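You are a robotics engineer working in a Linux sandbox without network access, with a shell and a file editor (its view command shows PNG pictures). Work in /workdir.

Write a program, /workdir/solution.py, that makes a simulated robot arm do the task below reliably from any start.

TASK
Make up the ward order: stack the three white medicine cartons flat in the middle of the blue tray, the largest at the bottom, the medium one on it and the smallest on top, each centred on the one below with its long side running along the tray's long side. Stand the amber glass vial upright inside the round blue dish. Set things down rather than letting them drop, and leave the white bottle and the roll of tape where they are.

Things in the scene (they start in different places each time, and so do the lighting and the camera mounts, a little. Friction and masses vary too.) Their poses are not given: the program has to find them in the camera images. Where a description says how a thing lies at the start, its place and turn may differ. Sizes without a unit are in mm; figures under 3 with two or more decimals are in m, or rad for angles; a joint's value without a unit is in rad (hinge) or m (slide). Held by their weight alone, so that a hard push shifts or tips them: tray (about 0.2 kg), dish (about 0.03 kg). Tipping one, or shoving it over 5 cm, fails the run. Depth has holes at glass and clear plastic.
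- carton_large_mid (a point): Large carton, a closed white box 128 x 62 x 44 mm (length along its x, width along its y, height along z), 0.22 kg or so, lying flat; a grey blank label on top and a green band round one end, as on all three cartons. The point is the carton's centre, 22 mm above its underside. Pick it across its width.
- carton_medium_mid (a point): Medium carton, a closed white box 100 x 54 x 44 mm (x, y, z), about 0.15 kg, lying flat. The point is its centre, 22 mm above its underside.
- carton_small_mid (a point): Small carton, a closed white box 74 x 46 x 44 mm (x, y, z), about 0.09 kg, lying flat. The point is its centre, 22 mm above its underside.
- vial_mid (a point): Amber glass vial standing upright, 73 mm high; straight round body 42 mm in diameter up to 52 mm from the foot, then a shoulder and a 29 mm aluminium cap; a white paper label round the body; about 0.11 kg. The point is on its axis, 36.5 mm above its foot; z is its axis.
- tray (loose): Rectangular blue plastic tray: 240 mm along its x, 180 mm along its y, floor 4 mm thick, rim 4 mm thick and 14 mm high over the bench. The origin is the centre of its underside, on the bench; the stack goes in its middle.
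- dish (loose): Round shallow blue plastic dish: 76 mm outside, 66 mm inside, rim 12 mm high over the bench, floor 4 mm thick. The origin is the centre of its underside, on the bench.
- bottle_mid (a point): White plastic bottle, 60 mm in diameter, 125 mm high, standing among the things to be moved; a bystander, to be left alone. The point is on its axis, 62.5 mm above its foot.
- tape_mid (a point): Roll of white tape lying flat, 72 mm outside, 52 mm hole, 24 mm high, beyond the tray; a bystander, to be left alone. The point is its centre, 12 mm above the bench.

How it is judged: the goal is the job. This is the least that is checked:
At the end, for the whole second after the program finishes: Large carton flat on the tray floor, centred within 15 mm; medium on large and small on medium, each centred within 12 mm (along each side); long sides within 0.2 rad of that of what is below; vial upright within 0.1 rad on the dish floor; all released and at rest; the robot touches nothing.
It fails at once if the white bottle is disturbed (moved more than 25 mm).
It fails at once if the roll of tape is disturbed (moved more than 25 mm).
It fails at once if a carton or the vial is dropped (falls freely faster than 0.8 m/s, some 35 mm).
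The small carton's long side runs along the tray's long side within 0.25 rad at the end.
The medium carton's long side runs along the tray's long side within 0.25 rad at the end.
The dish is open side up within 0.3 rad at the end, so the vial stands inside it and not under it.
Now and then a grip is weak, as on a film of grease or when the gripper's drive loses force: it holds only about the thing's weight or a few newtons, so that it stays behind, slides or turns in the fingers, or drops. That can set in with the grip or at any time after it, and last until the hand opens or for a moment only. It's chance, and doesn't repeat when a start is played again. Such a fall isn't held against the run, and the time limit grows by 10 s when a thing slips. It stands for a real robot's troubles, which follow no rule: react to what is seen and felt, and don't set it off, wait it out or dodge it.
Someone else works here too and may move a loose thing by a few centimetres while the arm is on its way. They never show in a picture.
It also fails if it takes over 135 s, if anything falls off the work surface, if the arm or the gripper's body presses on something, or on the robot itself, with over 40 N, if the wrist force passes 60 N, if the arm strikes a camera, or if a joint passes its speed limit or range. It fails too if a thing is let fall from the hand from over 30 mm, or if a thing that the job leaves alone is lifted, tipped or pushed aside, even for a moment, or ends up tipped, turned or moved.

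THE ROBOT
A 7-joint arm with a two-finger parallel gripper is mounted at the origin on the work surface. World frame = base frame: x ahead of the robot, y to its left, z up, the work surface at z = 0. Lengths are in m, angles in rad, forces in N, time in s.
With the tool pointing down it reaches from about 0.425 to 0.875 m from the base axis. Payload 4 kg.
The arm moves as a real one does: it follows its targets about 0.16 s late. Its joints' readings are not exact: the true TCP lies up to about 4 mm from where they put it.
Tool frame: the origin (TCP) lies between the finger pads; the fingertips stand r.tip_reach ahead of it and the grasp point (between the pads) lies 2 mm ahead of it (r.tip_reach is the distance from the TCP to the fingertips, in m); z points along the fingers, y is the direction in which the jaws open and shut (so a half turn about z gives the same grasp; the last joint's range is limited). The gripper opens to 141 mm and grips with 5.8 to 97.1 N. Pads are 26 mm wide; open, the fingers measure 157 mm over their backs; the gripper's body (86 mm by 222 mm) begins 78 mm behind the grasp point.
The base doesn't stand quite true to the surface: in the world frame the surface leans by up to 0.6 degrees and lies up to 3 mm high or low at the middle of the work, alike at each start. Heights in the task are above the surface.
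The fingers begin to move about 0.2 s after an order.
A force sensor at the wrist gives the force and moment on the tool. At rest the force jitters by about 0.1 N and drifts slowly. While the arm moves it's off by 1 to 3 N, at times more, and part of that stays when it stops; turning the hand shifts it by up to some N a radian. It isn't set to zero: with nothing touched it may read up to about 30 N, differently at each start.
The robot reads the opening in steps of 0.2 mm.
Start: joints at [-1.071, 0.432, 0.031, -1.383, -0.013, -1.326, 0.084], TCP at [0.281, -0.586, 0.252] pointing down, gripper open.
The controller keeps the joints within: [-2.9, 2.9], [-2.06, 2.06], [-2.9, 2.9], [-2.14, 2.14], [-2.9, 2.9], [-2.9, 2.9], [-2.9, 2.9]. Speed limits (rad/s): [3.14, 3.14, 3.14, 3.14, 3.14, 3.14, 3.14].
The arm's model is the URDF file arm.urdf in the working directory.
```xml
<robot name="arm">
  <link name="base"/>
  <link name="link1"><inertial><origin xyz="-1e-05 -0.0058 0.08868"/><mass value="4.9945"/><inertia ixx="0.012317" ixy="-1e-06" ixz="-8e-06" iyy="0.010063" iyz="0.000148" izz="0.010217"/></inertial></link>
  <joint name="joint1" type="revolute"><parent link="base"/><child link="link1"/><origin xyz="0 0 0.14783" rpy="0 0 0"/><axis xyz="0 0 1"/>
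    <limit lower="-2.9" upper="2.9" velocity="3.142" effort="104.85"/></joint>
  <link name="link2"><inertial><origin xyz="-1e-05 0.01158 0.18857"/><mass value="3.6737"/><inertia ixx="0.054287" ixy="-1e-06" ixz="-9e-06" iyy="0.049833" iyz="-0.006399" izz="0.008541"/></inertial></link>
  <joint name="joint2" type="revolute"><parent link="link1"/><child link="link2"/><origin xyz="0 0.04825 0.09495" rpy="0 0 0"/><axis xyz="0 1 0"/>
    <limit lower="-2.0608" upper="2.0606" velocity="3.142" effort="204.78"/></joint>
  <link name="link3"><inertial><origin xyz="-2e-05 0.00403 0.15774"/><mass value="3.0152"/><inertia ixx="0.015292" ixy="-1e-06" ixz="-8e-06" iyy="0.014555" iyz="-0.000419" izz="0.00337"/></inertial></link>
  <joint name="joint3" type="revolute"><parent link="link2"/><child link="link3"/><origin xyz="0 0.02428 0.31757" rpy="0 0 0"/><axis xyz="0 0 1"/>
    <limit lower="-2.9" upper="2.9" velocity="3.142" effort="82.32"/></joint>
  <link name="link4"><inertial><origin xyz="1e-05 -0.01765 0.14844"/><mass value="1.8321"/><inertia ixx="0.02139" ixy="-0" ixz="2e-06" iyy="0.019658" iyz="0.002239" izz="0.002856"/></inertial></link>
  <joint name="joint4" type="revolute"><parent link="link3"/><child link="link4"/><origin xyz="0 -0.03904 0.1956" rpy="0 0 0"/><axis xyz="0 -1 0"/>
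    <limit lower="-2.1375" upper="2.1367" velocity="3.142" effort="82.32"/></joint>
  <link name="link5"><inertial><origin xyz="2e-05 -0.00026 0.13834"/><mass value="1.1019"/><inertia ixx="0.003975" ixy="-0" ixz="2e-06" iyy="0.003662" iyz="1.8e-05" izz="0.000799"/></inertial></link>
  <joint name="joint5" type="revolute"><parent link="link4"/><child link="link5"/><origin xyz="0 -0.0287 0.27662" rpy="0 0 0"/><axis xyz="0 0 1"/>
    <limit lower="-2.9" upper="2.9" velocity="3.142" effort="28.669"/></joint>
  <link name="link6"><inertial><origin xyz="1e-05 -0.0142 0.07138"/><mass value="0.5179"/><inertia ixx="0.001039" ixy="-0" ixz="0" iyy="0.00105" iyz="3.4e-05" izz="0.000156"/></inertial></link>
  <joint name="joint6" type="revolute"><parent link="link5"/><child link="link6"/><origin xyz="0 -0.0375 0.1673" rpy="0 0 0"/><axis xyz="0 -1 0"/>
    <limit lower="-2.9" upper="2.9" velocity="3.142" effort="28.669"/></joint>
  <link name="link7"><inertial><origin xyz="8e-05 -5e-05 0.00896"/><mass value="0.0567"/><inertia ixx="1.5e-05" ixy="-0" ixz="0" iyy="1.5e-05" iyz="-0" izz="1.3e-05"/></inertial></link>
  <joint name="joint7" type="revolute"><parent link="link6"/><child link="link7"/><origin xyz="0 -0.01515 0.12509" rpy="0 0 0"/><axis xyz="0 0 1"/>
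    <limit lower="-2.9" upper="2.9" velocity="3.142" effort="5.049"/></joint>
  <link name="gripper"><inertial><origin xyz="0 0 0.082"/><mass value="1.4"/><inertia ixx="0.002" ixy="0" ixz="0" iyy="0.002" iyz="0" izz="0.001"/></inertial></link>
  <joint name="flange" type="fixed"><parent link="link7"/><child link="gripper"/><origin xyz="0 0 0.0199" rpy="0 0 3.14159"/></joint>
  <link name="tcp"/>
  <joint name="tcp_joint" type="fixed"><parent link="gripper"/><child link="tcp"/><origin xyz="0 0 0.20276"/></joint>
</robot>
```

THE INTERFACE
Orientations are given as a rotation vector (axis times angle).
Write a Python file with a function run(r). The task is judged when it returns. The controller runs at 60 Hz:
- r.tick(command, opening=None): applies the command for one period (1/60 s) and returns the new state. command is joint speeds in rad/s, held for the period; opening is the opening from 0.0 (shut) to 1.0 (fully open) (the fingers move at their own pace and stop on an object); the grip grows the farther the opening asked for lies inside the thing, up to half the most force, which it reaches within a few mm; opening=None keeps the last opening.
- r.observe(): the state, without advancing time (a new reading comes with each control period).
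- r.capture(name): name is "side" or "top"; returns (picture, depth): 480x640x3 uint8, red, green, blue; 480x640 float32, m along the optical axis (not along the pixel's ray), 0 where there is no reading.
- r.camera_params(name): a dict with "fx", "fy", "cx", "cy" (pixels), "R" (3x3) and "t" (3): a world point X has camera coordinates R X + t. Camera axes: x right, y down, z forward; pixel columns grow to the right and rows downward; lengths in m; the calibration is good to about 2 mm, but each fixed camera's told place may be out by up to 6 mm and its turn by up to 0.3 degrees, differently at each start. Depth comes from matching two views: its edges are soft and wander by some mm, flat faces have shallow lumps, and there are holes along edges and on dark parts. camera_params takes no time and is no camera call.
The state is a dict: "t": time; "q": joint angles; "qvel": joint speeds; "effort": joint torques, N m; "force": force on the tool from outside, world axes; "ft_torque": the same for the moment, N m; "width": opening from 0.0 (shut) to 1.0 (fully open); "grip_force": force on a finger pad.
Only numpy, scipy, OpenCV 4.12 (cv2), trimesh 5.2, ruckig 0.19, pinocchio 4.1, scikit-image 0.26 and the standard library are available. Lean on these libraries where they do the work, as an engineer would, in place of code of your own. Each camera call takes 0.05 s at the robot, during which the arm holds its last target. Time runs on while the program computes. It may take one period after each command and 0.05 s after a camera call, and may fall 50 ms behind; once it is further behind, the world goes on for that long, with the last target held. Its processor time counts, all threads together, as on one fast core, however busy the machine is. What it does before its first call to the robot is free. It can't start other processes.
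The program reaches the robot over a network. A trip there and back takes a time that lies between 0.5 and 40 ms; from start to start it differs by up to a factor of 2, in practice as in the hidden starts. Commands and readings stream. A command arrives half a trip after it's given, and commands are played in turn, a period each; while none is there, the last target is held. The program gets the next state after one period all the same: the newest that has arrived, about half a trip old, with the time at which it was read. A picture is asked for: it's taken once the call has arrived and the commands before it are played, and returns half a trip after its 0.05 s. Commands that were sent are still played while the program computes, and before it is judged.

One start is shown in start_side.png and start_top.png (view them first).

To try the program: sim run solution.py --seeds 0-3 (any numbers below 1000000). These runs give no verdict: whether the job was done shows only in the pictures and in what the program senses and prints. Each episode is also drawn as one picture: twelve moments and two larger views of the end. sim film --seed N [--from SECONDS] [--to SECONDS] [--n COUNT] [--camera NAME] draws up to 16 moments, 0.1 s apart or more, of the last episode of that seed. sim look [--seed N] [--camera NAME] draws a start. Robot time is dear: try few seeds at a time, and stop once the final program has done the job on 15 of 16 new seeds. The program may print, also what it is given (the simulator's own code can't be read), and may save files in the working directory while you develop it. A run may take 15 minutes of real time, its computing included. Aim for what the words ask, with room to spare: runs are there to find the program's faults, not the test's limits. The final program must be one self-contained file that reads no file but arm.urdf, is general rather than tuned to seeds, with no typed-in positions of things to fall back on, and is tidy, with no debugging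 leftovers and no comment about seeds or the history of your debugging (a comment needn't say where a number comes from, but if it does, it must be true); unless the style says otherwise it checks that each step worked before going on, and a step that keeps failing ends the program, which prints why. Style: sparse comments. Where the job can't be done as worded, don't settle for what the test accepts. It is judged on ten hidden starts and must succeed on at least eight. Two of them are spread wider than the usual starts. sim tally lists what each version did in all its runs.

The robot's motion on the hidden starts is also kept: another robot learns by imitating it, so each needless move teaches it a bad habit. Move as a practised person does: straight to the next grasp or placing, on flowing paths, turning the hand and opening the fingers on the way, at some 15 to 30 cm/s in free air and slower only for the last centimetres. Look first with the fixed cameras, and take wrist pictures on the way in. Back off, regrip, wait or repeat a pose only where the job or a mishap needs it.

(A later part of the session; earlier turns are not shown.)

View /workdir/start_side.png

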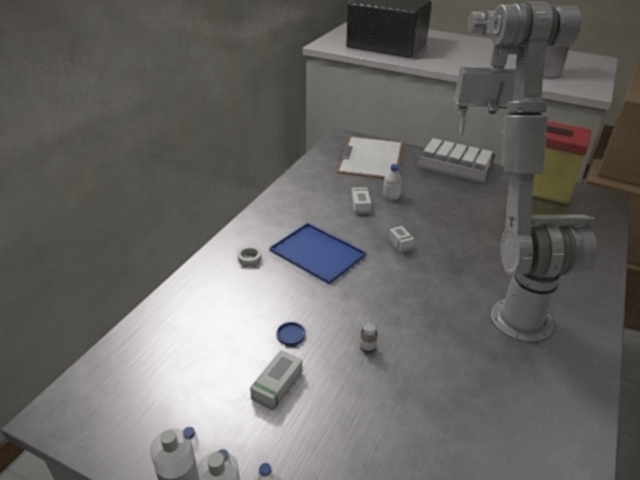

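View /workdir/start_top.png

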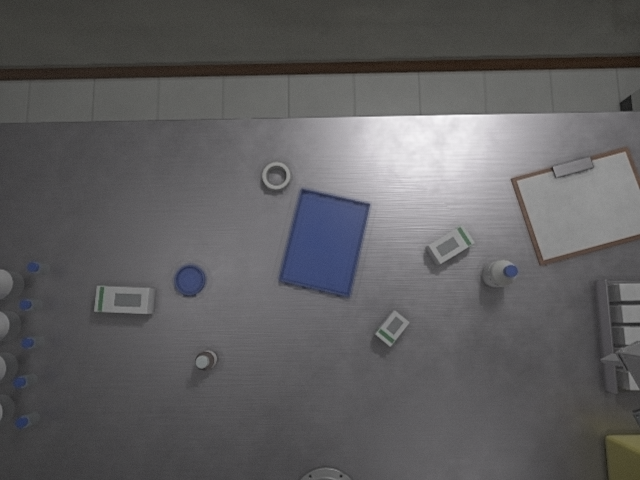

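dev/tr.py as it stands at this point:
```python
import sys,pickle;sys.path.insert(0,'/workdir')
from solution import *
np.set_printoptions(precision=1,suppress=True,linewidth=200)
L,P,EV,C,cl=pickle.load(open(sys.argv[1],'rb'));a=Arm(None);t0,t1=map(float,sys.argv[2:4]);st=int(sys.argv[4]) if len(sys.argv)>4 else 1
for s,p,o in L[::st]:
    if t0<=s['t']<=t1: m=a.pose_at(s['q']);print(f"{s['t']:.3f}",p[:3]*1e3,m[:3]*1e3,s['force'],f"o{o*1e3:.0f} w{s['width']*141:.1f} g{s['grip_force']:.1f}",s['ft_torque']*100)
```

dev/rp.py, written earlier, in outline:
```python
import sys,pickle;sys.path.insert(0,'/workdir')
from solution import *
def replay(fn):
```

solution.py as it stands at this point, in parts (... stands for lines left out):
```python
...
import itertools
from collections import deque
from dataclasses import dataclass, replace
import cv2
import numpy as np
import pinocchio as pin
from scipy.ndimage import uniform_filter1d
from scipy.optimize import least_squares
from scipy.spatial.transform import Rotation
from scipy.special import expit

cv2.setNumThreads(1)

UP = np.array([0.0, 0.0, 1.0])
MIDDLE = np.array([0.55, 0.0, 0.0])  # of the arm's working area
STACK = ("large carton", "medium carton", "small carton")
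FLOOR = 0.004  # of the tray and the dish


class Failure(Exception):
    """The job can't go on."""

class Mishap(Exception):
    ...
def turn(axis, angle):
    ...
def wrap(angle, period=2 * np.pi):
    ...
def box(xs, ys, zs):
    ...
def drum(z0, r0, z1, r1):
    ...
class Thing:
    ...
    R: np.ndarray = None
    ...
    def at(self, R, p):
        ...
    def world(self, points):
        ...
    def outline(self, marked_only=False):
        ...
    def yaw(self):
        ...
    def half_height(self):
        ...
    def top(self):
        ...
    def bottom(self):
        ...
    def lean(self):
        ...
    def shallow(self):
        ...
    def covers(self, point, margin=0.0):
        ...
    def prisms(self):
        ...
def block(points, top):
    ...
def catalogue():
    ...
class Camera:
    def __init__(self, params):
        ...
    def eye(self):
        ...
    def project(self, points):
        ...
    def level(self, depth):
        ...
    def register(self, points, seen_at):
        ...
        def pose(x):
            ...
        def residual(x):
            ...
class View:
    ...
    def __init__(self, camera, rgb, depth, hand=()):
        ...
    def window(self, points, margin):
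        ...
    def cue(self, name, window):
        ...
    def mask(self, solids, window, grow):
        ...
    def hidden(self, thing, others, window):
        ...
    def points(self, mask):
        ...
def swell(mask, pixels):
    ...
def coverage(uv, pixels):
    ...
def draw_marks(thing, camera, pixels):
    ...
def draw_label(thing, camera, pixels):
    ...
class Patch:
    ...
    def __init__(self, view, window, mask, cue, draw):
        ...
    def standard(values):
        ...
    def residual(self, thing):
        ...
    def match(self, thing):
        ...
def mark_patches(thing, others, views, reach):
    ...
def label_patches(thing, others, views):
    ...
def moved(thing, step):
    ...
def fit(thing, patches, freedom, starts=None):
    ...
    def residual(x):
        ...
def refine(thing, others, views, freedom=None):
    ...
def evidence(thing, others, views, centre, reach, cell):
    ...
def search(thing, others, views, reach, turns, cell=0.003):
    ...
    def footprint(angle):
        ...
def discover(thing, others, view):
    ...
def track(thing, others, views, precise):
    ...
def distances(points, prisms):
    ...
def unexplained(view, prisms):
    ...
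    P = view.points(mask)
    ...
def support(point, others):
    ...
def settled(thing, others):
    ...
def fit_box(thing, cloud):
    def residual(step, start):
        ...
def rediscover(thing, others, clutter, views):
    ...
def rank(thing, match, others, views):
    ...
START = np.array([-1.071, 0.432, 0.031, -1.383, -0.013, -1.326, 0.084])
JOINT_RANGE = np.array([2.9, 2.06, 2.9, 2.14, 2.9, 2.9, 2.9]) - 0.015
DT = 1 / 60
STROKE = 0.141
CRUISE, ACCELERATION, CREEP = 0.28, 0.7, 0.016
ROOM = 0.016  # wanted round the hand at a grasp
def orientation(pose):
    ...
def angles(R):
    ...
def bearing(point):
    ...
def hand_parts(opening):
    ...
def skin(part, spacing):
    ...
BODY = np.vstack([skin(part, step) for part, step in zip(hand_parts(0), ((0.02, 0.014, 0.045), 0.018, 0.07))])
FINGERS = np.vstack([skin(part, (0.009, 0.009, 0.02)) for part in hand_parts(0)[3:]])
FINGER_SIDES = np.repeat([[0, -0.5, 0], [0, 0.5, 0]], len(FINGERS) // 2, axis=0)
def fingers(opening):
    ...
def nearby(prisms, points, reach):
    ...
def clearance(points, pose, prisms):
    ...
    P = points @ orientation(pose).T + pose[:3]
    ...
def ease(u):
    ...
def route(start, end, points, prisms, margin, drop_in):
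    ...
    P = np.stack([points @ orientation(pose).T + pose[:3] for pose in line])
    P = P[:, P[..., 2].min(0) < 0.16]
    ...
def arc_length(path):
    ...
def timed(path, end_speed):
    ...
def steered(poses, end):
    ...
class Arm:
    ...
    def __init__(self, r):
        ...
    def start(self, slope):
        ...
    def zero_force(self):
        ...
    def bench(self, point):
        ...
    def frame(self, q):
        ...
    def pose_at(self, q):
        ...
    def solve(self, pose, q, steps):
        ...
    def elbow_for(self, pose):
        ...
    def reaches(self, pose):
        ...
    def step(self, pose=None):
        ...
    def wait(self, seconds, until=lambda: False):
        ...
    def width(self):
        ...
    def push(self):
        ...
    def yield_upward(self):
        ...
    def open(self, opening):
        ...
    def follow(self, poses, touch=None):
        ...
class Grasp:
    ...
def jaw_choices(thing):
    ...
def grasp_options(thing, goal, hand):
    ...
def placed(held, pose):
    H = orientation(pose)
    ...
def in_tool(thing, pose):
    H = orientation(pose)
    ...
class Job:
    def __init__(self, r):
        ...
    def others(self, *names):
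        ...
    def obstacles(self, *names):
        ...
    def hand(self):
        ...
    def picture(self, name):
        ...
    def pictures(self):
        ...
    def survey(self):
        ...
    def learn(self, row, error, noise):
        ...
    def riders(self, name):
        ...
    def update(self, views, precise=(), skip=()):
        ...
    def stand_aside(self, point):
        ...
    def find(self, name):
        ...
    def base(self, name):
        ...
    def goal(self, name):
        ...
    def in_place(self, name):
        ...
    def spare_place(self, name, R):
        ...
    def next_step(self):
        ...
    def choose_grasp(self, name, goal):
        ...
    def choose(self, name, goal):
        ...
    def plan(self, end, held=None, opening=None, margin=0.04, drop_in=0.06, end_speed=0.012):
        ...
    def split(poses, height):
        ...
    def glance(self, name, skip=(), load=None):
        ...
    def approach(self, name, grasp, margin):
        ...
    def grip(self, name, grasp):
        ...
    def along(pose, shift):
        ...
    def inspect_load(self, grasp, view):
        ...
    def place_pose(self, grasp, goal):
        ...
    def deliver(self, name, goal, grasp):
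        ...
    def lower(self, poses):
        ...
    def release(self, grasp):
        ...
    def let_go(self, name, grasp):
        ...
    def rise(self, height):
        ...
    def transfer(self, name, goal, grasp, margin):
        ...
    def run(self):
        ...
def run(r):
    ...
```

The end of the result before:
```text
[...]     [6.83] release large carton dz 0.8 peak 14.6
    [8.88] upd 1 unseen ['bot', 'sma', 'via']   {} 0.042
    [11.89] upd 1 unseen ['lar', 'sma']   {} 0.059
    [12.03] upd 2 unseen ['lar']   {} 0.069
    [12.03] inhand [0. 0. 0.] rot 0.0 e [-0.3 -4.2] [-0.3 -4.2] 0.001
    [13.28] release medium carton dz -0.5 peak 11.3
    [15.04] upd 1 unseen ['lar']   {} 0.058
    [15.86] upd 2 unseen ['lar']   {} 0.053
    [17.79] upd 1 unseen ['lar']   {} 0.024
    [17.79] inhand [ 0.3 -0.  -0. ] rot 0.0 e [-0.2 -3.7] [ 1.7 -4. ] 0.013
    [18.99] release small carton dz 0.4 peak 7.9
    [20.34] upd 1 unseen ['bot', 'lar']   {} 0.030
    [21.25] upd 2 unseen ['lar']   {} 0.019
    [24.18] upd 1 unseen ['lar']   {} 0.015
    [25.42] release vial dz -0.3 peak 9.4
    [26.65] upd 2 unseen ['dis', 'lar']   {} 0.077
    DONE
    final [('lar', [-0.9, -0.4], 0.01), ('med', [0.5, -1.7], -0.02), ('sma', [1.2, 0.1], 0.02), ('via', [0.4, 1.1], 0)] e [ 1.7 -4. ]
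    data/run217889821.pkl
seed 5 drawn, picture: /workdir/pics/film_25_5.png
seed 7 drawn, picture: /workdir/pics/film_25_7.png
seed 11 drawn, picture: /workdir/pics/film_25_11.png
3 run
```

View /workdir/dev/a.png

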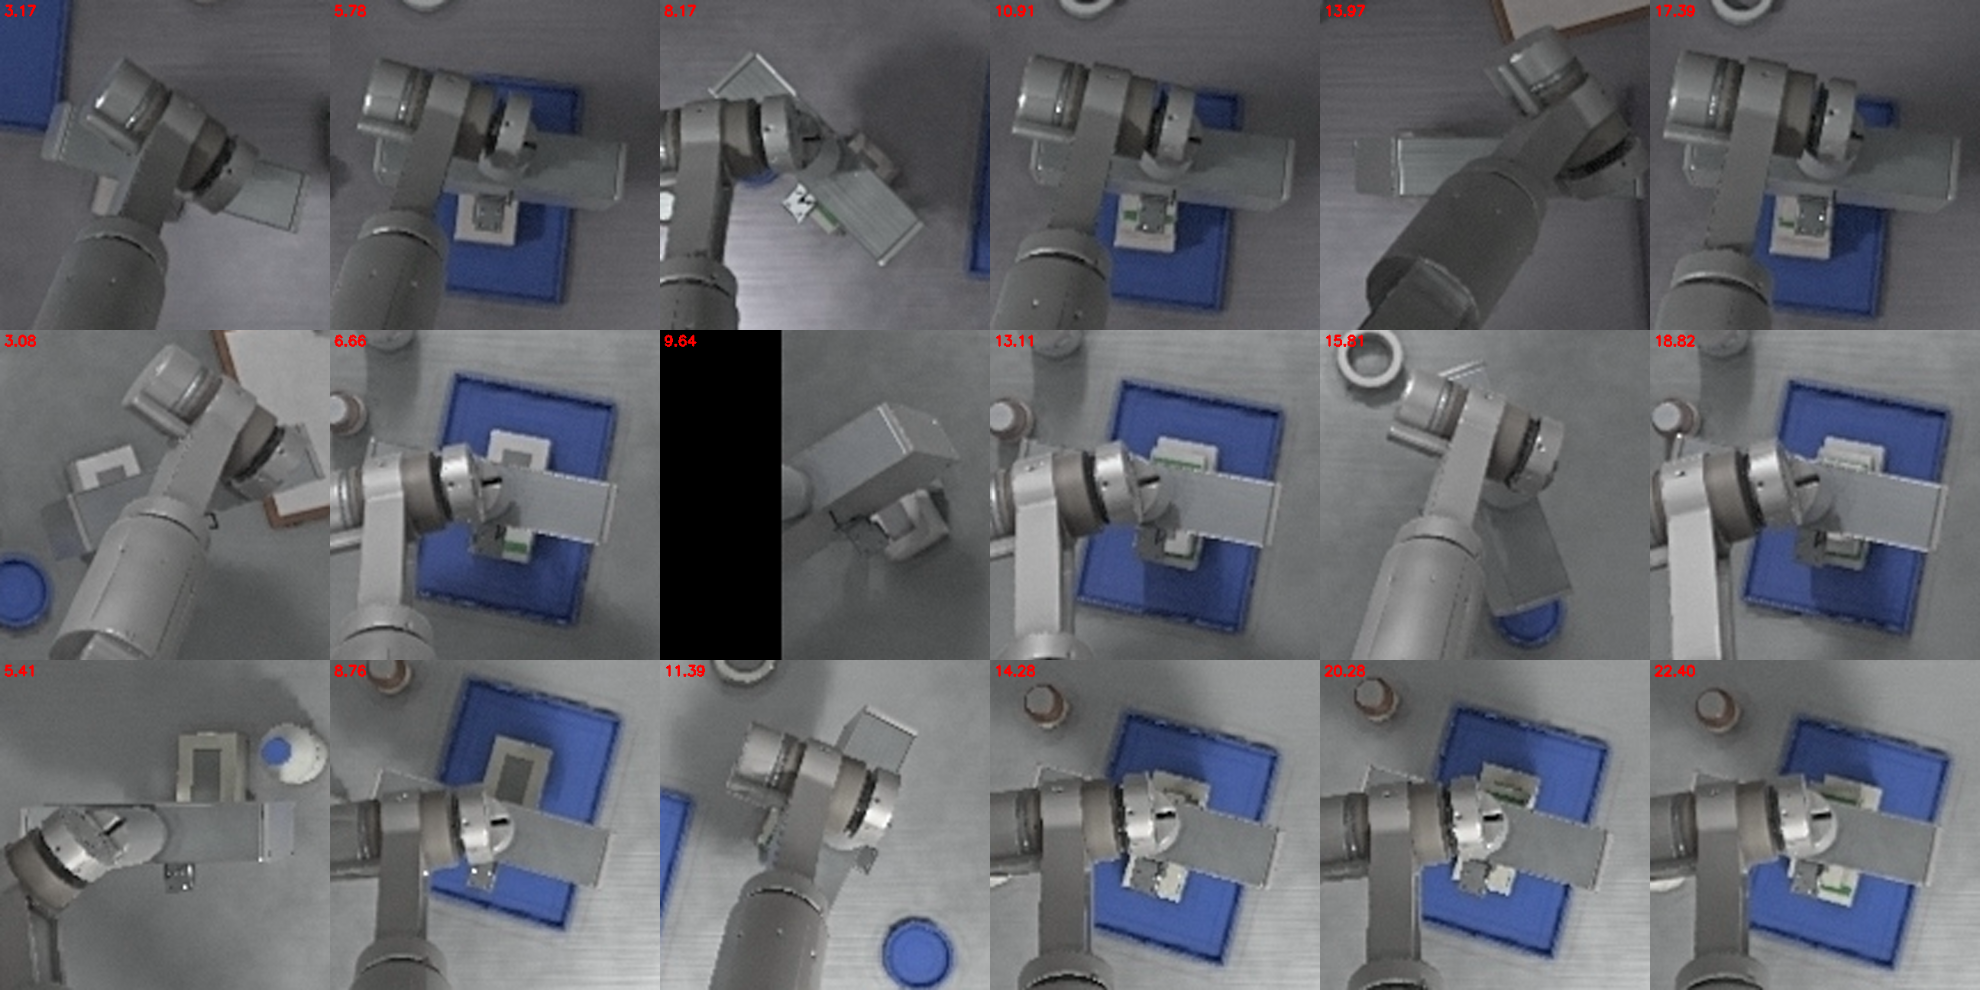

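```bash
cd /workdir; python3 dev/tr.py data/run217960215.pkl 41.2 47.8 6 | cut -c1-100; cd dev; cat > hb.py <<'E'
from rp import *
import glob
def edges(dims):
    hx,hy,z0,z1=dims;lo=np.array([-hx,-hy,z0]);hi=np.array([hx,hy,z1]);out=[]
    for k in range(3):
        i,j=[a for a in range(3) if a!=k]
        for si in(-1,1):
            for sj in(-1,1):
                n=int((hi[k]-lo[k])/.004);P=np.zeros((n,3));P[:,k]=np.linspace(lo[k]+.004,hi[k]-.004,n)
                P[:,i]=hi[i] if si>0 else lo[i];P[:,j]=hi[j] if sj>0 else lo[j]
                out.append((P,np.eye(3)[k],np.eye(3)[i]*si,np.eye(3)[j]*sj))
    return out
def score(v,dims,S):
    H=orientation(v.hand_pose);p=v.hand_pose[:3];c=v.camera;eye=(c.eye-p)@H
    if not hasattr(v,'g'):
        g=np.log(v.rgb.astype('f4').sum(2)+30);v.g=cv2.Sobel(g,-1,1,0)/8,cv2.Sobel(g,-1,0,1)/8
        v.near=cv2.erode(np.where(v.hole,9,v.depth).astype('f4'),np.ones((5,5)))
    tot=np.zeros(len(S))
    for P,t,a,b in edges(dims):
        if max((eye-P[0])@a,(eye-P[0])@b)<0: continue
        X=P@H.T+p;uv=c.project(X);i=np.clip(uv.round().astype(int),0,(639,479));z=(X@c.R.T+c.t)[:,2]
        ok=v.near[i[:,1],i[:,0]]>z-.04
        if ok.sum()<3: continue
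        d=uv[-1]-uv[0];L=np.hypot(*d);d/=L
        U=c.project(X[ok]+S[:,None]).astype('f4')
        G=-d[1]*cv2.remap(v.g[0],U,None,1)+d[0]*cv2.remap(v.g[1],U,None,1)
        tot+=np.minimum(abs(G),.06).sum(1)*L/len(P)
    return tot
if __name__=='__main__':
  g=np.arange(-.016,.0161,.001);S=box(g,g,[0]);ims=[]
  R=[]
  for f in sorted(glob.glob('../data/run*')):
    V,_=replay(f);V=[(a,b) for a,b in zip(V,V[1:]) if a.name=='top' and b.name=='side' and a.hand_pose[2]<.125];R.append(V)
  A=[v for V in R for p in V[:6] for v in p];d=np.array([.027,.111,-.203,-.09]);S3=box(g[::1],g[::1],[0])
  for k,r in((3,np.arange(-.1,-.074,.003)),(0,np.arange(.024,.031,.001)),(1,np.arange(.106,.114,.001)),(2,np.arange(-.208,-.196,.002)),(3,np.arange(-.1,-.074,.003))):
    s=[]
    for x in r: d[k]=x;s.append(sum(score(v,d,S).max() for v in A))
    d[k]=r[np.argmax(s)];print(k,d[k],np.round(s))
  for V in R:
    row=[[],[]]
    for a,b in V:
        s=[score(v,d,S) for v in(a,b)]
        print(f'{a.t:.1f}',a.hand_pose[:4].round(2),[(S[x.argmax()][:2]*1e3).round() for x in s])
        for r,x in zip(row,s): r.append(cv2.resize(((x-x.min())/np.ptp(x)*255).astype('u1').reshape(33,33),(132,132)))
    ims+=[np.hstack(r[:8]) for r in row];print()
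  cv2.imwrite('a.png',cv2.applyColorMap(np.vstack(ims),cv2.COLORMAP_TURBO))
E
python3 hb.py
```

View /workdir/dev/a.png

```text
41.217 [628.4 185.2  37.3] [628.9 183.6  40. ] [-3.8  2.7 -3.2] o34 w73.9 g0.0 [-0.4  1.4  3.5]
41.417 [628.4 185.2  36.5] [628.8 183.1  36.1] [-3.8  2.7 -3.1] o34 w63.1 g0.0 [1.3 0.7 2.4]
41.517 [628.4 185.2  36.5] [628.6 183.7  35.6] [-3.9  2.5 -3. ] o34 w49.2 g0.0 [-1.6  0.6  3.2]
41.617 [628.3 185.   37.3] [628.5 184.1  35.5] [-3.8  2.3 -2.4] o34 w41.4 g48.5 [-9.  -0.6  2.8]
41.717 [627.7 183.7  42.5] [628.4 184.3  35.5] [-3.7  2.4 -2.7] o34 w41.4 g48.5 [-8.7  0.3  3.1]
41.817 [626.4 180.7  54.8] [627.1 184.2  36.2] [-4.   2.7 -5.3] o34 w41.8 g4.8 [-4.7  0.   2.5]
41.917 [623.8 174.9  73.3] [624.7 183.3  44.7] [-3.8  3.1 -4.4] o34 w41.6 g4.0 [ 4.2 -6.8  2.3]
42.017 [618.6 163.4  96.3] [621.7 180.3  60.8] [-3.7  3.7 -5.2] o34 w41.0 g3.2 [ 3.2 -2.   3.3]
42.117 [612.  148.7 116.3] [619.1 173.9  83. ] [-3.6  4.9 -4.1] o34 w34.9 g0.1 [17.3 -5.4  2. ]
42.217 [608.  139.7 126.2] [615.4 160.1 104.7] [-2.7  3.3 -2.8] o34 w34.0 g0.0 [-0.5  1.8  4.2]
42.317 [607.4 138.4 127.7] [611.  146.1 119. ] [-3.9  2.2 -1.5] o74 w34.0 g0.0 [-1.4  2.5  3.9]
42.417 [607.4 138.4 127.7] [608.1 139.  124.7] [-3.5  3.7 -2.6] o74 w34.0 g0.0 [8.5 2.4 3. ]
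42.517 [607.4 138.4 127.7] [606.9 139.4 125.9] [-3.6  2.7 -3. ] o74 w35.5 g0.0 [1.  2.1 3.4]
42.617 [607.4 138.4 127.7] [606.7 139.  126. ] [-3.6  2.5 -3.1] o74 w47.2 g0.0 [-1.9  0.5  3. ]
42.917 [608.2 140.6 127.1] [607.  137.6 126.4] [-3.5  2.6 -2.8] o74 w73.7 g0.0 [-0.1 -0.9  3.1]
43.017 [611.2 148.8 124.8] [606.9 138.1 126.4] [-3.8  2.1 -2.8] o74 w73.9 g0.0 [-6.9 -1.6  3.7]
43.117 [616.1 162.  118.5] [608.6 143.2 126. ] [-4.   2.2 -3.1] o74 w73.9 g0.0 [-8.1  3.   2.4]
43.217 [619.7 171.8 107.5] [612.7 154.1 121.6] [-3.9  2.4 -1.8] o74 w73.9 g0.0 [-1.9  1.8  2.5]
43.367 [621.4 176.5  91.8] [618.7 171.  108.2] [-4.4  2.1 -2.2] o74 w73.9 g0.0 [-0.5  2.7  3. ]
43.467 [621.6 176.9  73.3] [620.1 179.1  97.2] [-5.1  4.7 -3.3] o74 w73.9 g0.0 [25.2  8.   2.5]
43.567 [621.6 176.9  60.3] [623.4 179.4  82.2] [-3.5  2.9 -3.3] o74 w73.9 g0.0 [ 0.8 -6.3  3.2]
43.667 [621.6 176.9  51.6] [622.8 177.6  66.9] [-4.5  2.  -3.4] o74 w73.9 g0.0 [-0.9  1.7  3.6]
43.767 [621.6 176.9  45.7] [622.8 175.   55.8] [-3.7  1.  -3.6] o74 w73.9 g0.0 [-12.8  -3.4   2.1]
43.867 [621.6 176.9  41.7] [622.3 175.4  48.2] [-4.6  2.8 -3.3] o74 w73.9 g0.0 [-0.3  0.3  2.7]
43.967 [621.6 176.9  39.1] [622.1 175.4  43.1] [-4.   2.7 -3.7] o34 w73.9 g0.0 [0.2 1.  2.9]
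44.067 [621.6 176.9  37.3] [622.2 174.9  39.7] [-3.7  2.3 -3.4] o34 w73.9 g0.0 [-5.7 -0.3  3.2]
44.350 [621.6 176.9  36.5] [621.6 176.4  35.6] [-4.1  2.5 -2.6] o34 w51.6 g0.0 [-1.6 -0.7  3.2]
44.450 [621.5 176.8  36.9] [621.5 176.6  35.5] [-4.   2.2 -2.3] o34 w41.4 g48.5 [-6.   0.4  1.8]
44.550 [621.1 175.9  41.2] [621.5 176.6  35.5] [-4.1  2.5 -2.7] o34 w41.4 g48.5 [-6.7 -0.8  3.4]
44.650 [620.1 173.5  52.5] [620.7 176.5  35.7] [-2.8  2.9 -4.5] o34 w41.6 g5.7 [  2.2 -11.    2.7]
44.750 [618.1 169.   70.4] [618.  175.4  42.7] [-2.4  3.9 -4.3] o34 w41.6 g3.8 [ 3.9 -4.3  2.4]
44.850 [614.  159.8  93.8] [614.9 172.3  57.5] [-4.   2.5 -4.3] o34 w41.6 g3.7 [ 3.7 -0.   3.6]
44.950 [608.2 146.7 116.5] [612.2 167.8  79.2] [-2.9  4.1 -3.9] o34 w35.3 g0.1 [12.1 -4.5  3. ]
45.050 [604.2 137.5 129.1] [609.2 156.5 102.5] [-3.3  3.2 -2.1] o34 w34.2 g0.0 [-1.4  2.9  3.5]
45.150 [603.2 135.4 131.9] [607.7 143.9 120.7] [-3.7  2.4 -0.7] o74 w34.0 g0.0 [-0.8  1.   2.8]
45.250 [603.2 135.4 131.9] [605.3 135.5 128.7] [-4.1  1.3 -2. ] o74 w34.0 g0.0 [-11.3  -0.1   2.4]
45.350 [603.2 135.4 131.9] [603.2 134.3 130.2] [-3.8  2.5 -3. ] o74 w34.5 g0.0 [-0.7  0.3  3. ]
45.450 [603.2 135.4 131.9] [602.9 133.9 130.5] [-3.9  2.6 -3.3] o74 w44.9 g0.0 [0.8 1.5 3.1]
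45.775 [603.8 136.9 131.2] [602.7 134.6 130.7] [-4.1  2.3 -3.5] o74 w73.7 g0.0 [-0.9  0.6  2.9]
45.875 [606.4 143.7 128.3] [602.6 134.9 130.7] [-3.6  1.8 -3.5] o74 w73.9 g0.0 [-5.3 -0.5  3.3]
45.975 [611.  155.6 121. ] [603.4 138.5 129.7] [-4.2  1.6 -2.9] o74 w73.9 g0.0 [-8.4  6.   2. ]
46.075 [614.7 165.2 108.7] [608.1 148.  124.5] [-3.3  2.4 -1.5] o74 w73.9 g0.0 [-2.8 -0.8  1.9]
46.225 [616.4 169.5  92. ] [614.2 164.2 108.6] [-3.5  2.6 -2.8] o74 w73.9 g0.0 [ 3.7 -3.   1.7]
46.325 [616.4 169.7  73.3] [615.  172.   97.7] [-4.2  4.1 -1.9] o74 w73.9 g0.0 [16.5  8.4  3.8]
46.425 [616.4 169.7  60.3] [618.5 173.2  82.3] [-3.7  3.6 -3.1] o74 w73.9 g0.0 [ 6.6 -9.3  1.9]
46.525 [616.4 169.7  51.6] [617.7 170.8  66.9] [-3.2  3.1 -3.2] o74 w73.9 g0.0 [-0.2  1.3  3.7]
46.625 [616.4 169.7  45.7] [617.6 168.   55.8] [-2.5  0.5 -2.8] o74 w73.9 g0.0 [-20.9  -4.5   2.8]
46.725 [616.4 169.7  41.7] [617.  169.   48.2] [-3.2  2.6 -3.6] o74 w73.9 g0.0 [1.7 1.6 3. ]
46.825 [616.4 169.7  39.1] [616.8 169.1  43.1] [-4.4  3.  -3.5] o34 w73.9 g0.0 [-0.4  0.7  3.7]
46.925 [616.4 169.7  37.3] [616.9 168.3  39.6] [-4.3  2.9 -3.4] o34 w73.9 g0.0 [ 0.9 -0.1  3.7]
47.192 [616.4 169.7  36.5] [616.4 169.4  35.6] [-3.6  2.6 -2.9] o34 w54.0 g0.0 [ 0.1 -0.2  2.6]
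47.292 [616.4 169.7  36.5] [616.3 169.3  35.5] [-4.   2.6 -3. ] o34 w41.4 g48.6 [-1.2  2.6  4.1]
47.392 [616.1 168.9  39.9] [616.3 169.3  35.5] [-3.9  2.4 -2.8] o34 w41.4 g48.5 [-4.2 -1.8  3.7]
47.492 [615.2 166.8  50. ] [616.  169.2  35.5] [-3.   3.5 -4.3] o34 w41.4 g48.5 [  2.3 -14.4   2.3]
47.592 [613.4 162.8  66.8] [612.9 168.3  40.7] [-3.9  3.2 -6. ] o34 w41.4 g48.5 [0.7 1.7 3.2]
47.692 [609.9 154.7  89.4] [610.2 165.4  54.2] [-4.   2.7 -5.2] o34 w41.4 g48.5 [0.7 4.4 4. ]
47.792 [604.2 141.9 113.5] [607.8 160.9  74.9] [-3.2  3.  -5.1] o34 w41.4 g48.5 [ 3.7 -5.5  2.3]
3 -0.091 [408. 418. 422. 424. 422. 420. 418. 412. 410.]
0 0.027000000000000003 [376. 398. 415. 424. 421. 411. 404.]
1 0.112 [401. 407. 413. 417. 420. 424. 425. 424. 423.]
2 -0.20199999999999999 [422. 423. 425. 425. 423. 417.]
3 -0.091 [406. 416. 422. 425. 423. 421. 420. 415. 412.]
3.2 [ 0.4  -0.2   0.03 -0.31] [array([3., 0.]), array([  6., -11.])]
5.8 [ 0.56 -0.04  0.03 -0.13] [array([3., 0.]), array([  5., -11.])]
8.2 [ 0.56  0.19  0.03 -0.8 ] [array([ 9., 10.]), array([  8., -10.])]
10.9 [ 0.56 -0.04  0.08 -0.13] [array([ 4., -2.]), array([  8., -13.])]
14.0 [ 0.42 -0.43  0.03 -0.02] [array([ 0., -2.]), array([  4., -13.])]
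17.4 [ 0.56 -0.04  0.12 -0.13] [array([ 5., -1.]), array([  8., -13.])]
20.6 [ 0.53  0.37  0.04 -0.  ] [array([5., 2.]), array([ 8., -5.])]
22.8 [0.59 0.3  0.04 0.13] [array([5., 3.]), array([  9., -11.])]

3.1 [ 0.56 -0.37  0.03  0.32] [array([ 2., -4.]), array([  4., -12.])]
6.7 [ 0.45  0.11  0.03 -0.17] [array([4., 9.]), array([ 5., -5.])]
9.6 [0.46 0.52 0.03 0.6 ] [array([0., 3.]), array([ 3., -5.])]
13.1 [ 0.46  0.11  0.08 -0.16] [array([3., 4.]), array([ 5., -6.])]
15.8 [ 0.57 -0.19  0.03 -1.22] [array([ 4., -1.]), array([  7., -11.])]
18.8 [ 0.46  0.11  0.12 -0.17] [array([2., 6.]), array([ 3., -7.])]
21.2 [ 0.54  0.29  0.04 -0.26] [array([0., 4.]), array([ 3., -6.])]
25.2 [ 0.47 -0.26  0.04 -0.16] [array([2., 0.]), array([ 3., -5.])]

5.4 [0.39 0.33 0.03 0.  ] [array([-5.,  1.]), array([  1., -14.])]
8.8 [ 0.45  0.05  0.03 -0.28] [array([ 1., 11.]), array([ 2., -3.])]
11.4 [ 0.53 -0.19  0.03  1.07] [array([-3.,  1.]), array([  5., -14.])]
14.3 [ 0.49  0.05  0.08 -0.28] [array([0., 8.]), array([ 1., -8.])]
20.3 [ 0.48  0.05  0.08 -0.28] [array([-1.,  5.]), array([  2., -10.])]
22.4 [ 0.49  0.06  0.08 -0.24] [array([-2.,  7.]), array([ 1., -8.])]
24.1 [ 0.49  0.06  0.08 -0.24] [array([-1.,  7.]), array([ 1., -8.])]
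26.9 [ 0.54 -0.2   0.03 -0.23] [array([-2., -1.]), array([ 2., -8.])]
28.7 [ 0.54 -0.2   0.03 -0.23] [array([-1., -1.]), array([ 2., -8.])]
31.4 [ 0.49  0.05  0.08 -0.28] [array([0., 7.]), array([  3., -10.])]
35.0 [ 0.46 -0.53  0.03  0.53] [array([-2., -4.]), array([  2., -16.])]
39.0 [ 0.49  0.05  0.12 -0.29] [array([0., 4.]), array([ 3., -6.])]
41.3 [ 0.63  0.18  0.04 -0.26] [array([-1.,  5.]), array([ 3., -7.])]
44.2 [ 0.62  0.17  0.04 -0.26] [array([-1.,  4.]), array([ 3., -8.])]
47.0 [ 0.62  0.17  0.04 -0.26] [array([-1.,  5.]), array([ 3., -8.])]
51.1 [ 0.4  -0.31  0.04 -0.28] [array([-1., -3.]), array([  2., -10.])]
```

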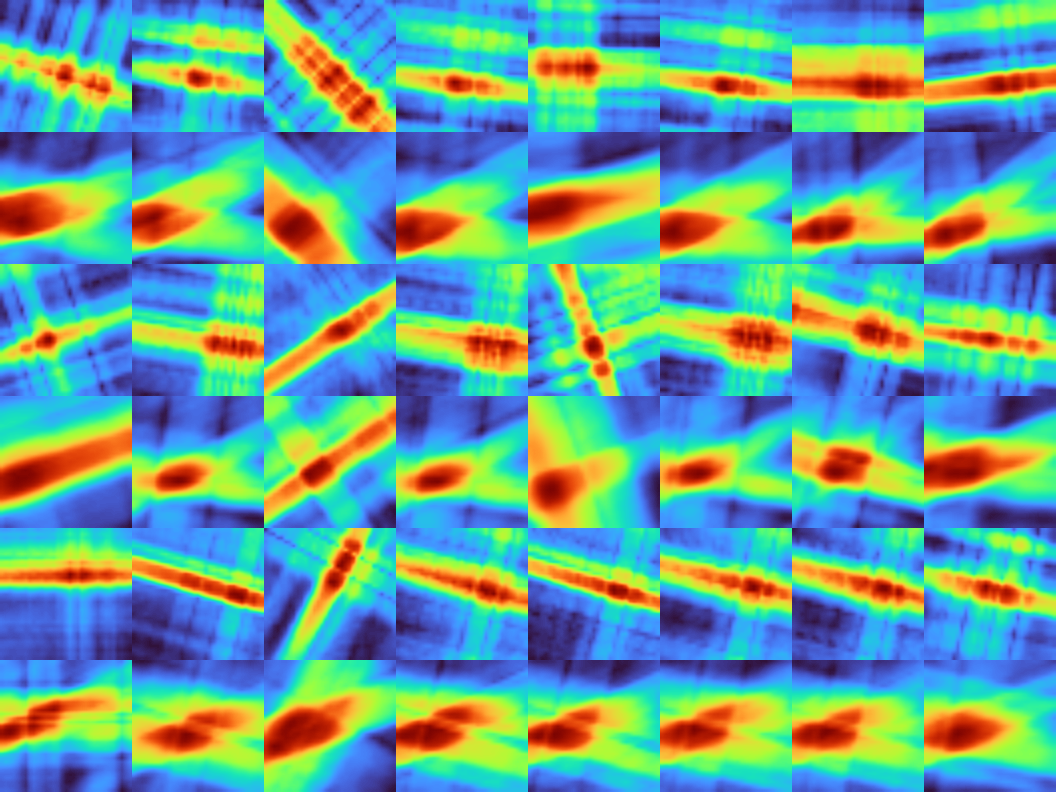

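```bash
cd /workdir/dev; python3 -c "
from rp import *
V,_=replay('../data/run217960215.pkl');ims=[]
for i,v in enumerate(V):
  if v.t<7 or v.t>26.5:continue
  n='large carton' if v.t<13 or 21<v.t<21.5 or v.t>25 else 'medium carton'
  W=V[i+1].W;v.W=W;ims.append(crop(v,W['large carton'].p+[0,0,.03],W[n],s=36,Z=5))
ims+=[ims[0]*0]*(20-len(ims))
cv2.imwrite('a.png',np.vstack([np.hstack(ims[k:k+5]) for k in(0,5,10,15)]))"
```

View /workdir/dev/a.png

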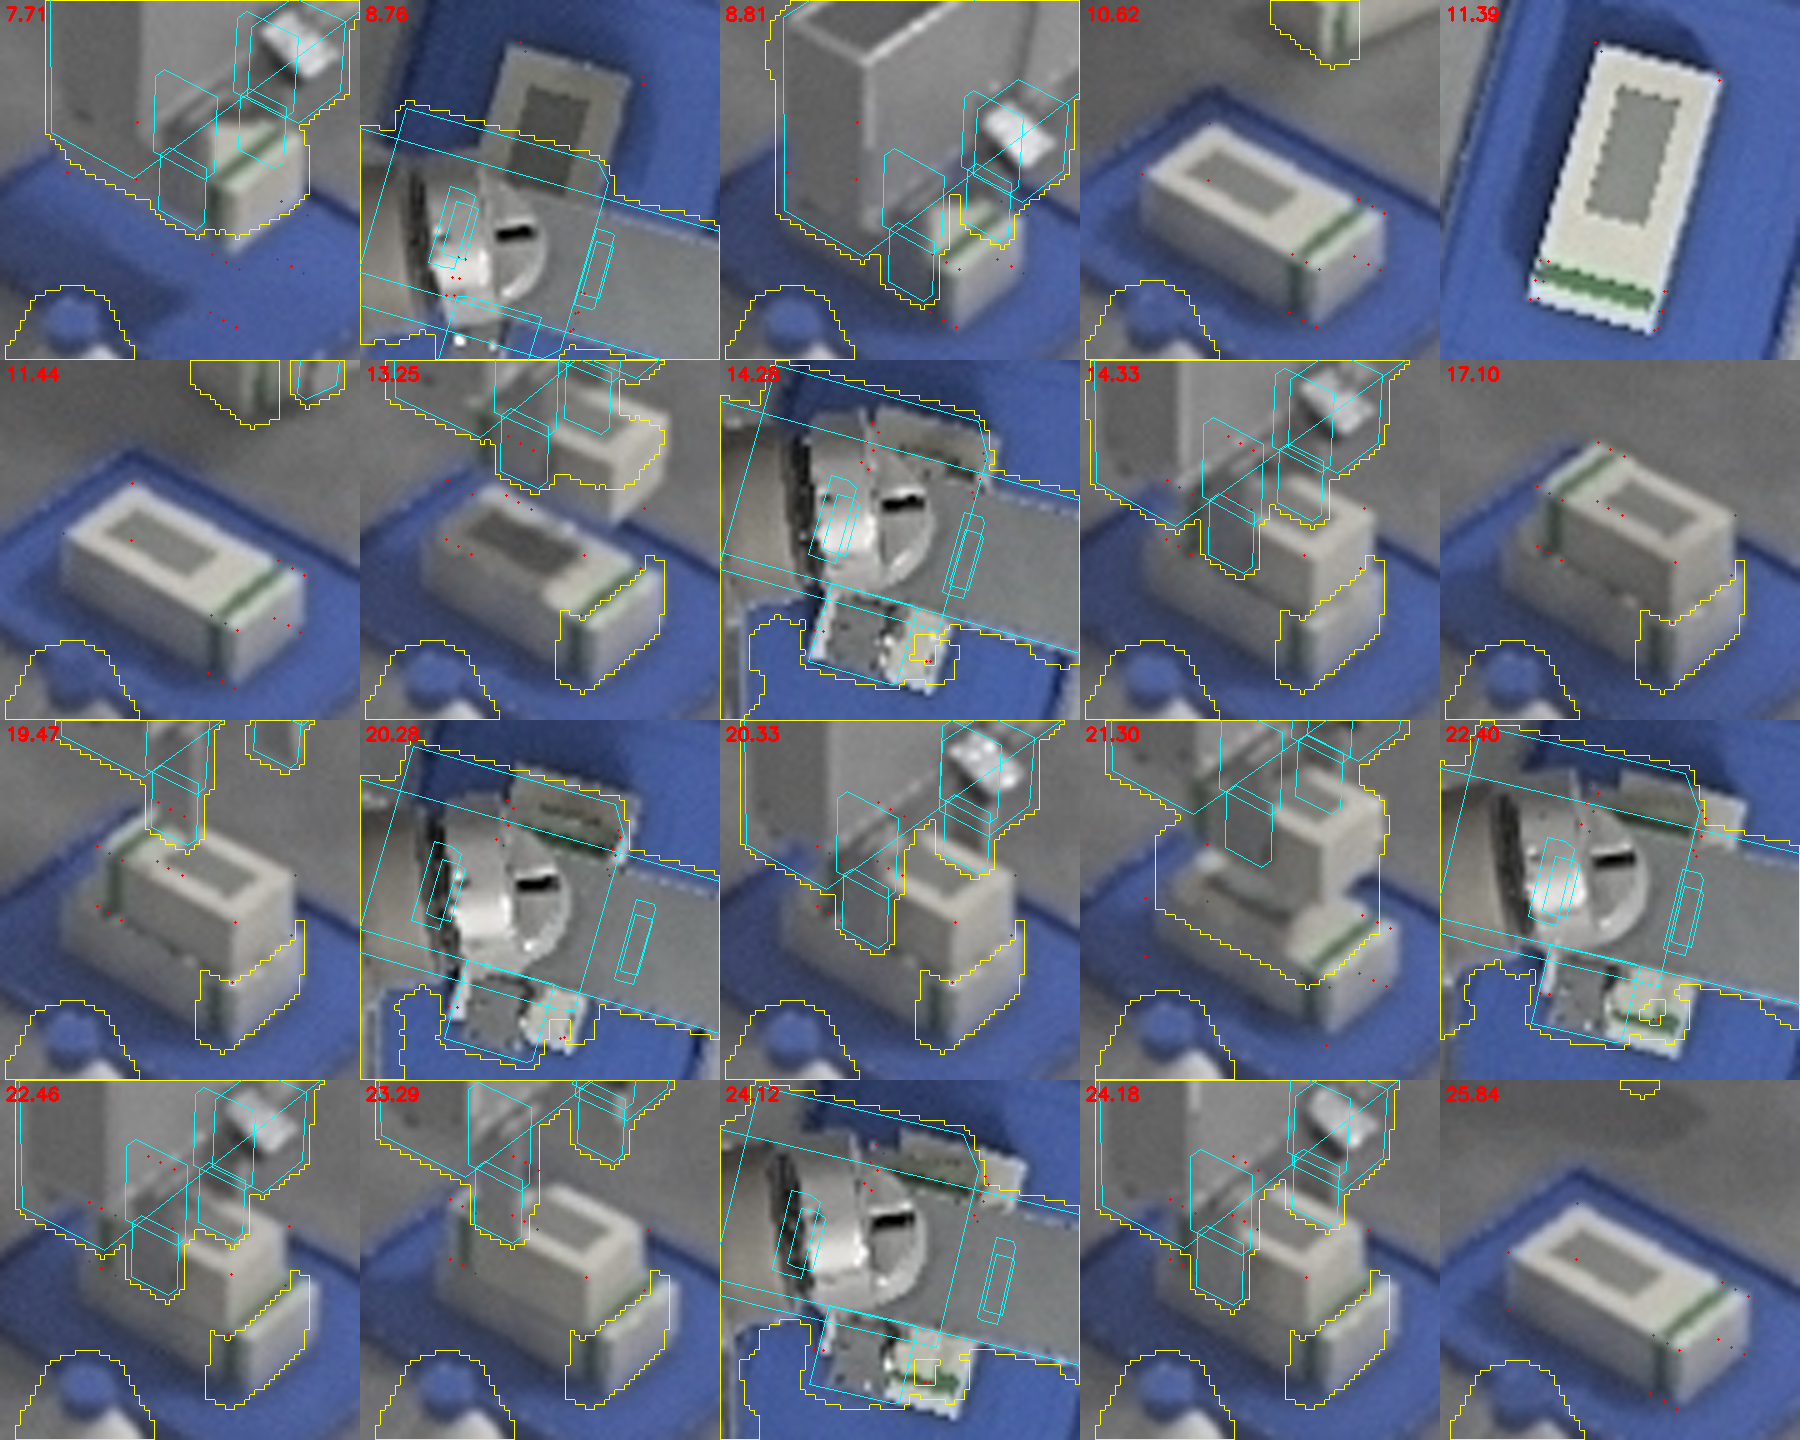

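```bash
cd /workdir/dev; cat > gripcurve.py <<'E'

def PRE(j):
    j.survey();arm=j.arm
    for name in (STACK[2],'vial'):
        name,goal,g=j.choose(name,lambda:j.goal(name));g.pick[:2]+=turn('z',g.pick[3])[:2,1]*.006
        arm.elbow=arm.elbow_for(g.pick);arm.opening=g.opening
        arm.follow(j.plan(g.pick));arm.opening=g.width-.0005;v=turn('z',g.pick[3])[:,1];u=turn('z',g.pick[3])[:,0]
        for i in range(36):
            arm.step();s=arm.state
            if i>8:print(round(arm.width*1e3,1),round(s['grip_force'],2),round(s['force']@v,2),round(s['ft_torque']@u,3),end=' | ')
        print()
        for d in(.5,1,1.5,2,3,4):
            arm.opening=g.width-d/1e3;arm.wait(.5);print(d,round(arm.width*1e3,1),round(arm.state['grip_force'],1),end=' | ')
        print()
        arm.opening=g.opening;arm.wait(.5)
E
cat dbg.py gripcurve.py > x.py; cd ..; sim run dev/x.py --seeds 5
```

```text
seed 5: ran (16.32 s, 0.41 s of it while the program computed)
  peaks (forces smoothed over 0.04 s; joint_speed as a share of its limit): {'wrist_N': 3.9, 'joint_speed': 0.42}
  printed:
    side-top [0.4 6.4] 5
    78.0 0.0 -6.97 -0.48 | 78.0 0.0 -7.61 -0.511 | 78.0 0.0 -7.95 -0.537 | 77.4 0.0 -7.5 -0.496 | 76.3 0.0 -7.31 -0.486 | 75.0 0.0 -7.3 -0.471 | 73.3 0.0 -7.07 -0.442 | 71.3 0.0 -6.87 -0.457 | 69.1 0.0 -6.99 -0.448 | 67.0 0.0 -7.04 -0.46 | 64.8 0.0 -7.06 -0.45 | 62.6 0.0 -7.08 -0.456 | 60.3 0.0 -6.95 -0.462 | 57.9 0.0 -6.85 -0.449 | 55.7 0.27 -7.09 -0.512 | 53.3 0.01 -7.36 -0.481 | 50.9 0.11 -7.21 -0.485 | 49.4 0.15 -7.16 -0.521 | 48.3 0.1 -8.2 -0.6 | 47.5 0.21 -7.74 -0.604 | 46.8 0.11 -6.74 -0.488 | 46.4 0.17 -7.06 -0.518 | 46.2 0.19 -7.52 -0.583 | 46.2 14.45 -7.46 -0.565 | 45.9 19.69 -7.34 -0.526 | 45.9 21.18 -7.51 -0.539 | 45.9 21.65 -7.68 -0.58 | 
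    0.5 45.9 21.8 | 1 45.9 38.5 | 1.5 45.7 48.6 | 2 45.7 48.6 | 3 45.7 48.6 | 4 45.7 48.6 | 
    73.9 0.0 -6.95 -0.462 | 73.9 0.0 -7.26 -0.498 | 73.9 0.0 -7.32 -0.493 | 73.5 0.0 -6.89 -0.472 | 72.4 0.0 -7.03 -0.479 | 70.9 0.0 -6.89 -0.465 | 69.1 0.0 -6.94 -0.466 | 67.2 0.0 -7.14 -0.463 | 65.2 0.0 -7.3 -0.466 | 63.1 0.0 -7.02 -0.467 | 60.9 0.0 -7.02 -0.477 | 58.5 0.0 -7.01 -0.478 | 56.4 0.0 -6.92 -0.476 | 54.0 0.0 -7.08 -0.481 | 51.6 0.24 -7.03 -0.523 | 49.2 0.01 -7.41 -0.507 | 47.0 0.02 -7.32 -0.53 | 45.3 0.0 -6.98 -0.483 | 44.2 0.12 -7.06 -0.519 | 43.3 0.03 -6.99 -0.492 | 42.9 0.05 -7.04 -0.486 | 42.5 0.09 -7.12 -0.502 | 42.3 0.46 -7.02 -0.477 | 42.0 3.44 -7.07 -0.53 | 41.8 6.87 -7.17 -0.539 | 41.8 9.16 -7.15 -0.538 | 41.8 10.47 -7.19 -0.536 | 
    0.5 41.8 11.9 | 1 41.6 24.4 | 1.5 41.4 38.4 | 2 41.4 48.5 | 3 41.4 48.5 | 4 41.4 48.5 | 
    DONE
    final [('lar', [139.1, 176.8], -0.17), ('med', [29.8, 415.2], -0.49), ('sma', [-350.3, 529.4], 0.77), ('via', [-64.4, 76.3], 0)] e [0. 0.]
    data/run218192886.pkl
seed 5 drawn, picture: /workdir/pics/film_26_5.png
1 run
```

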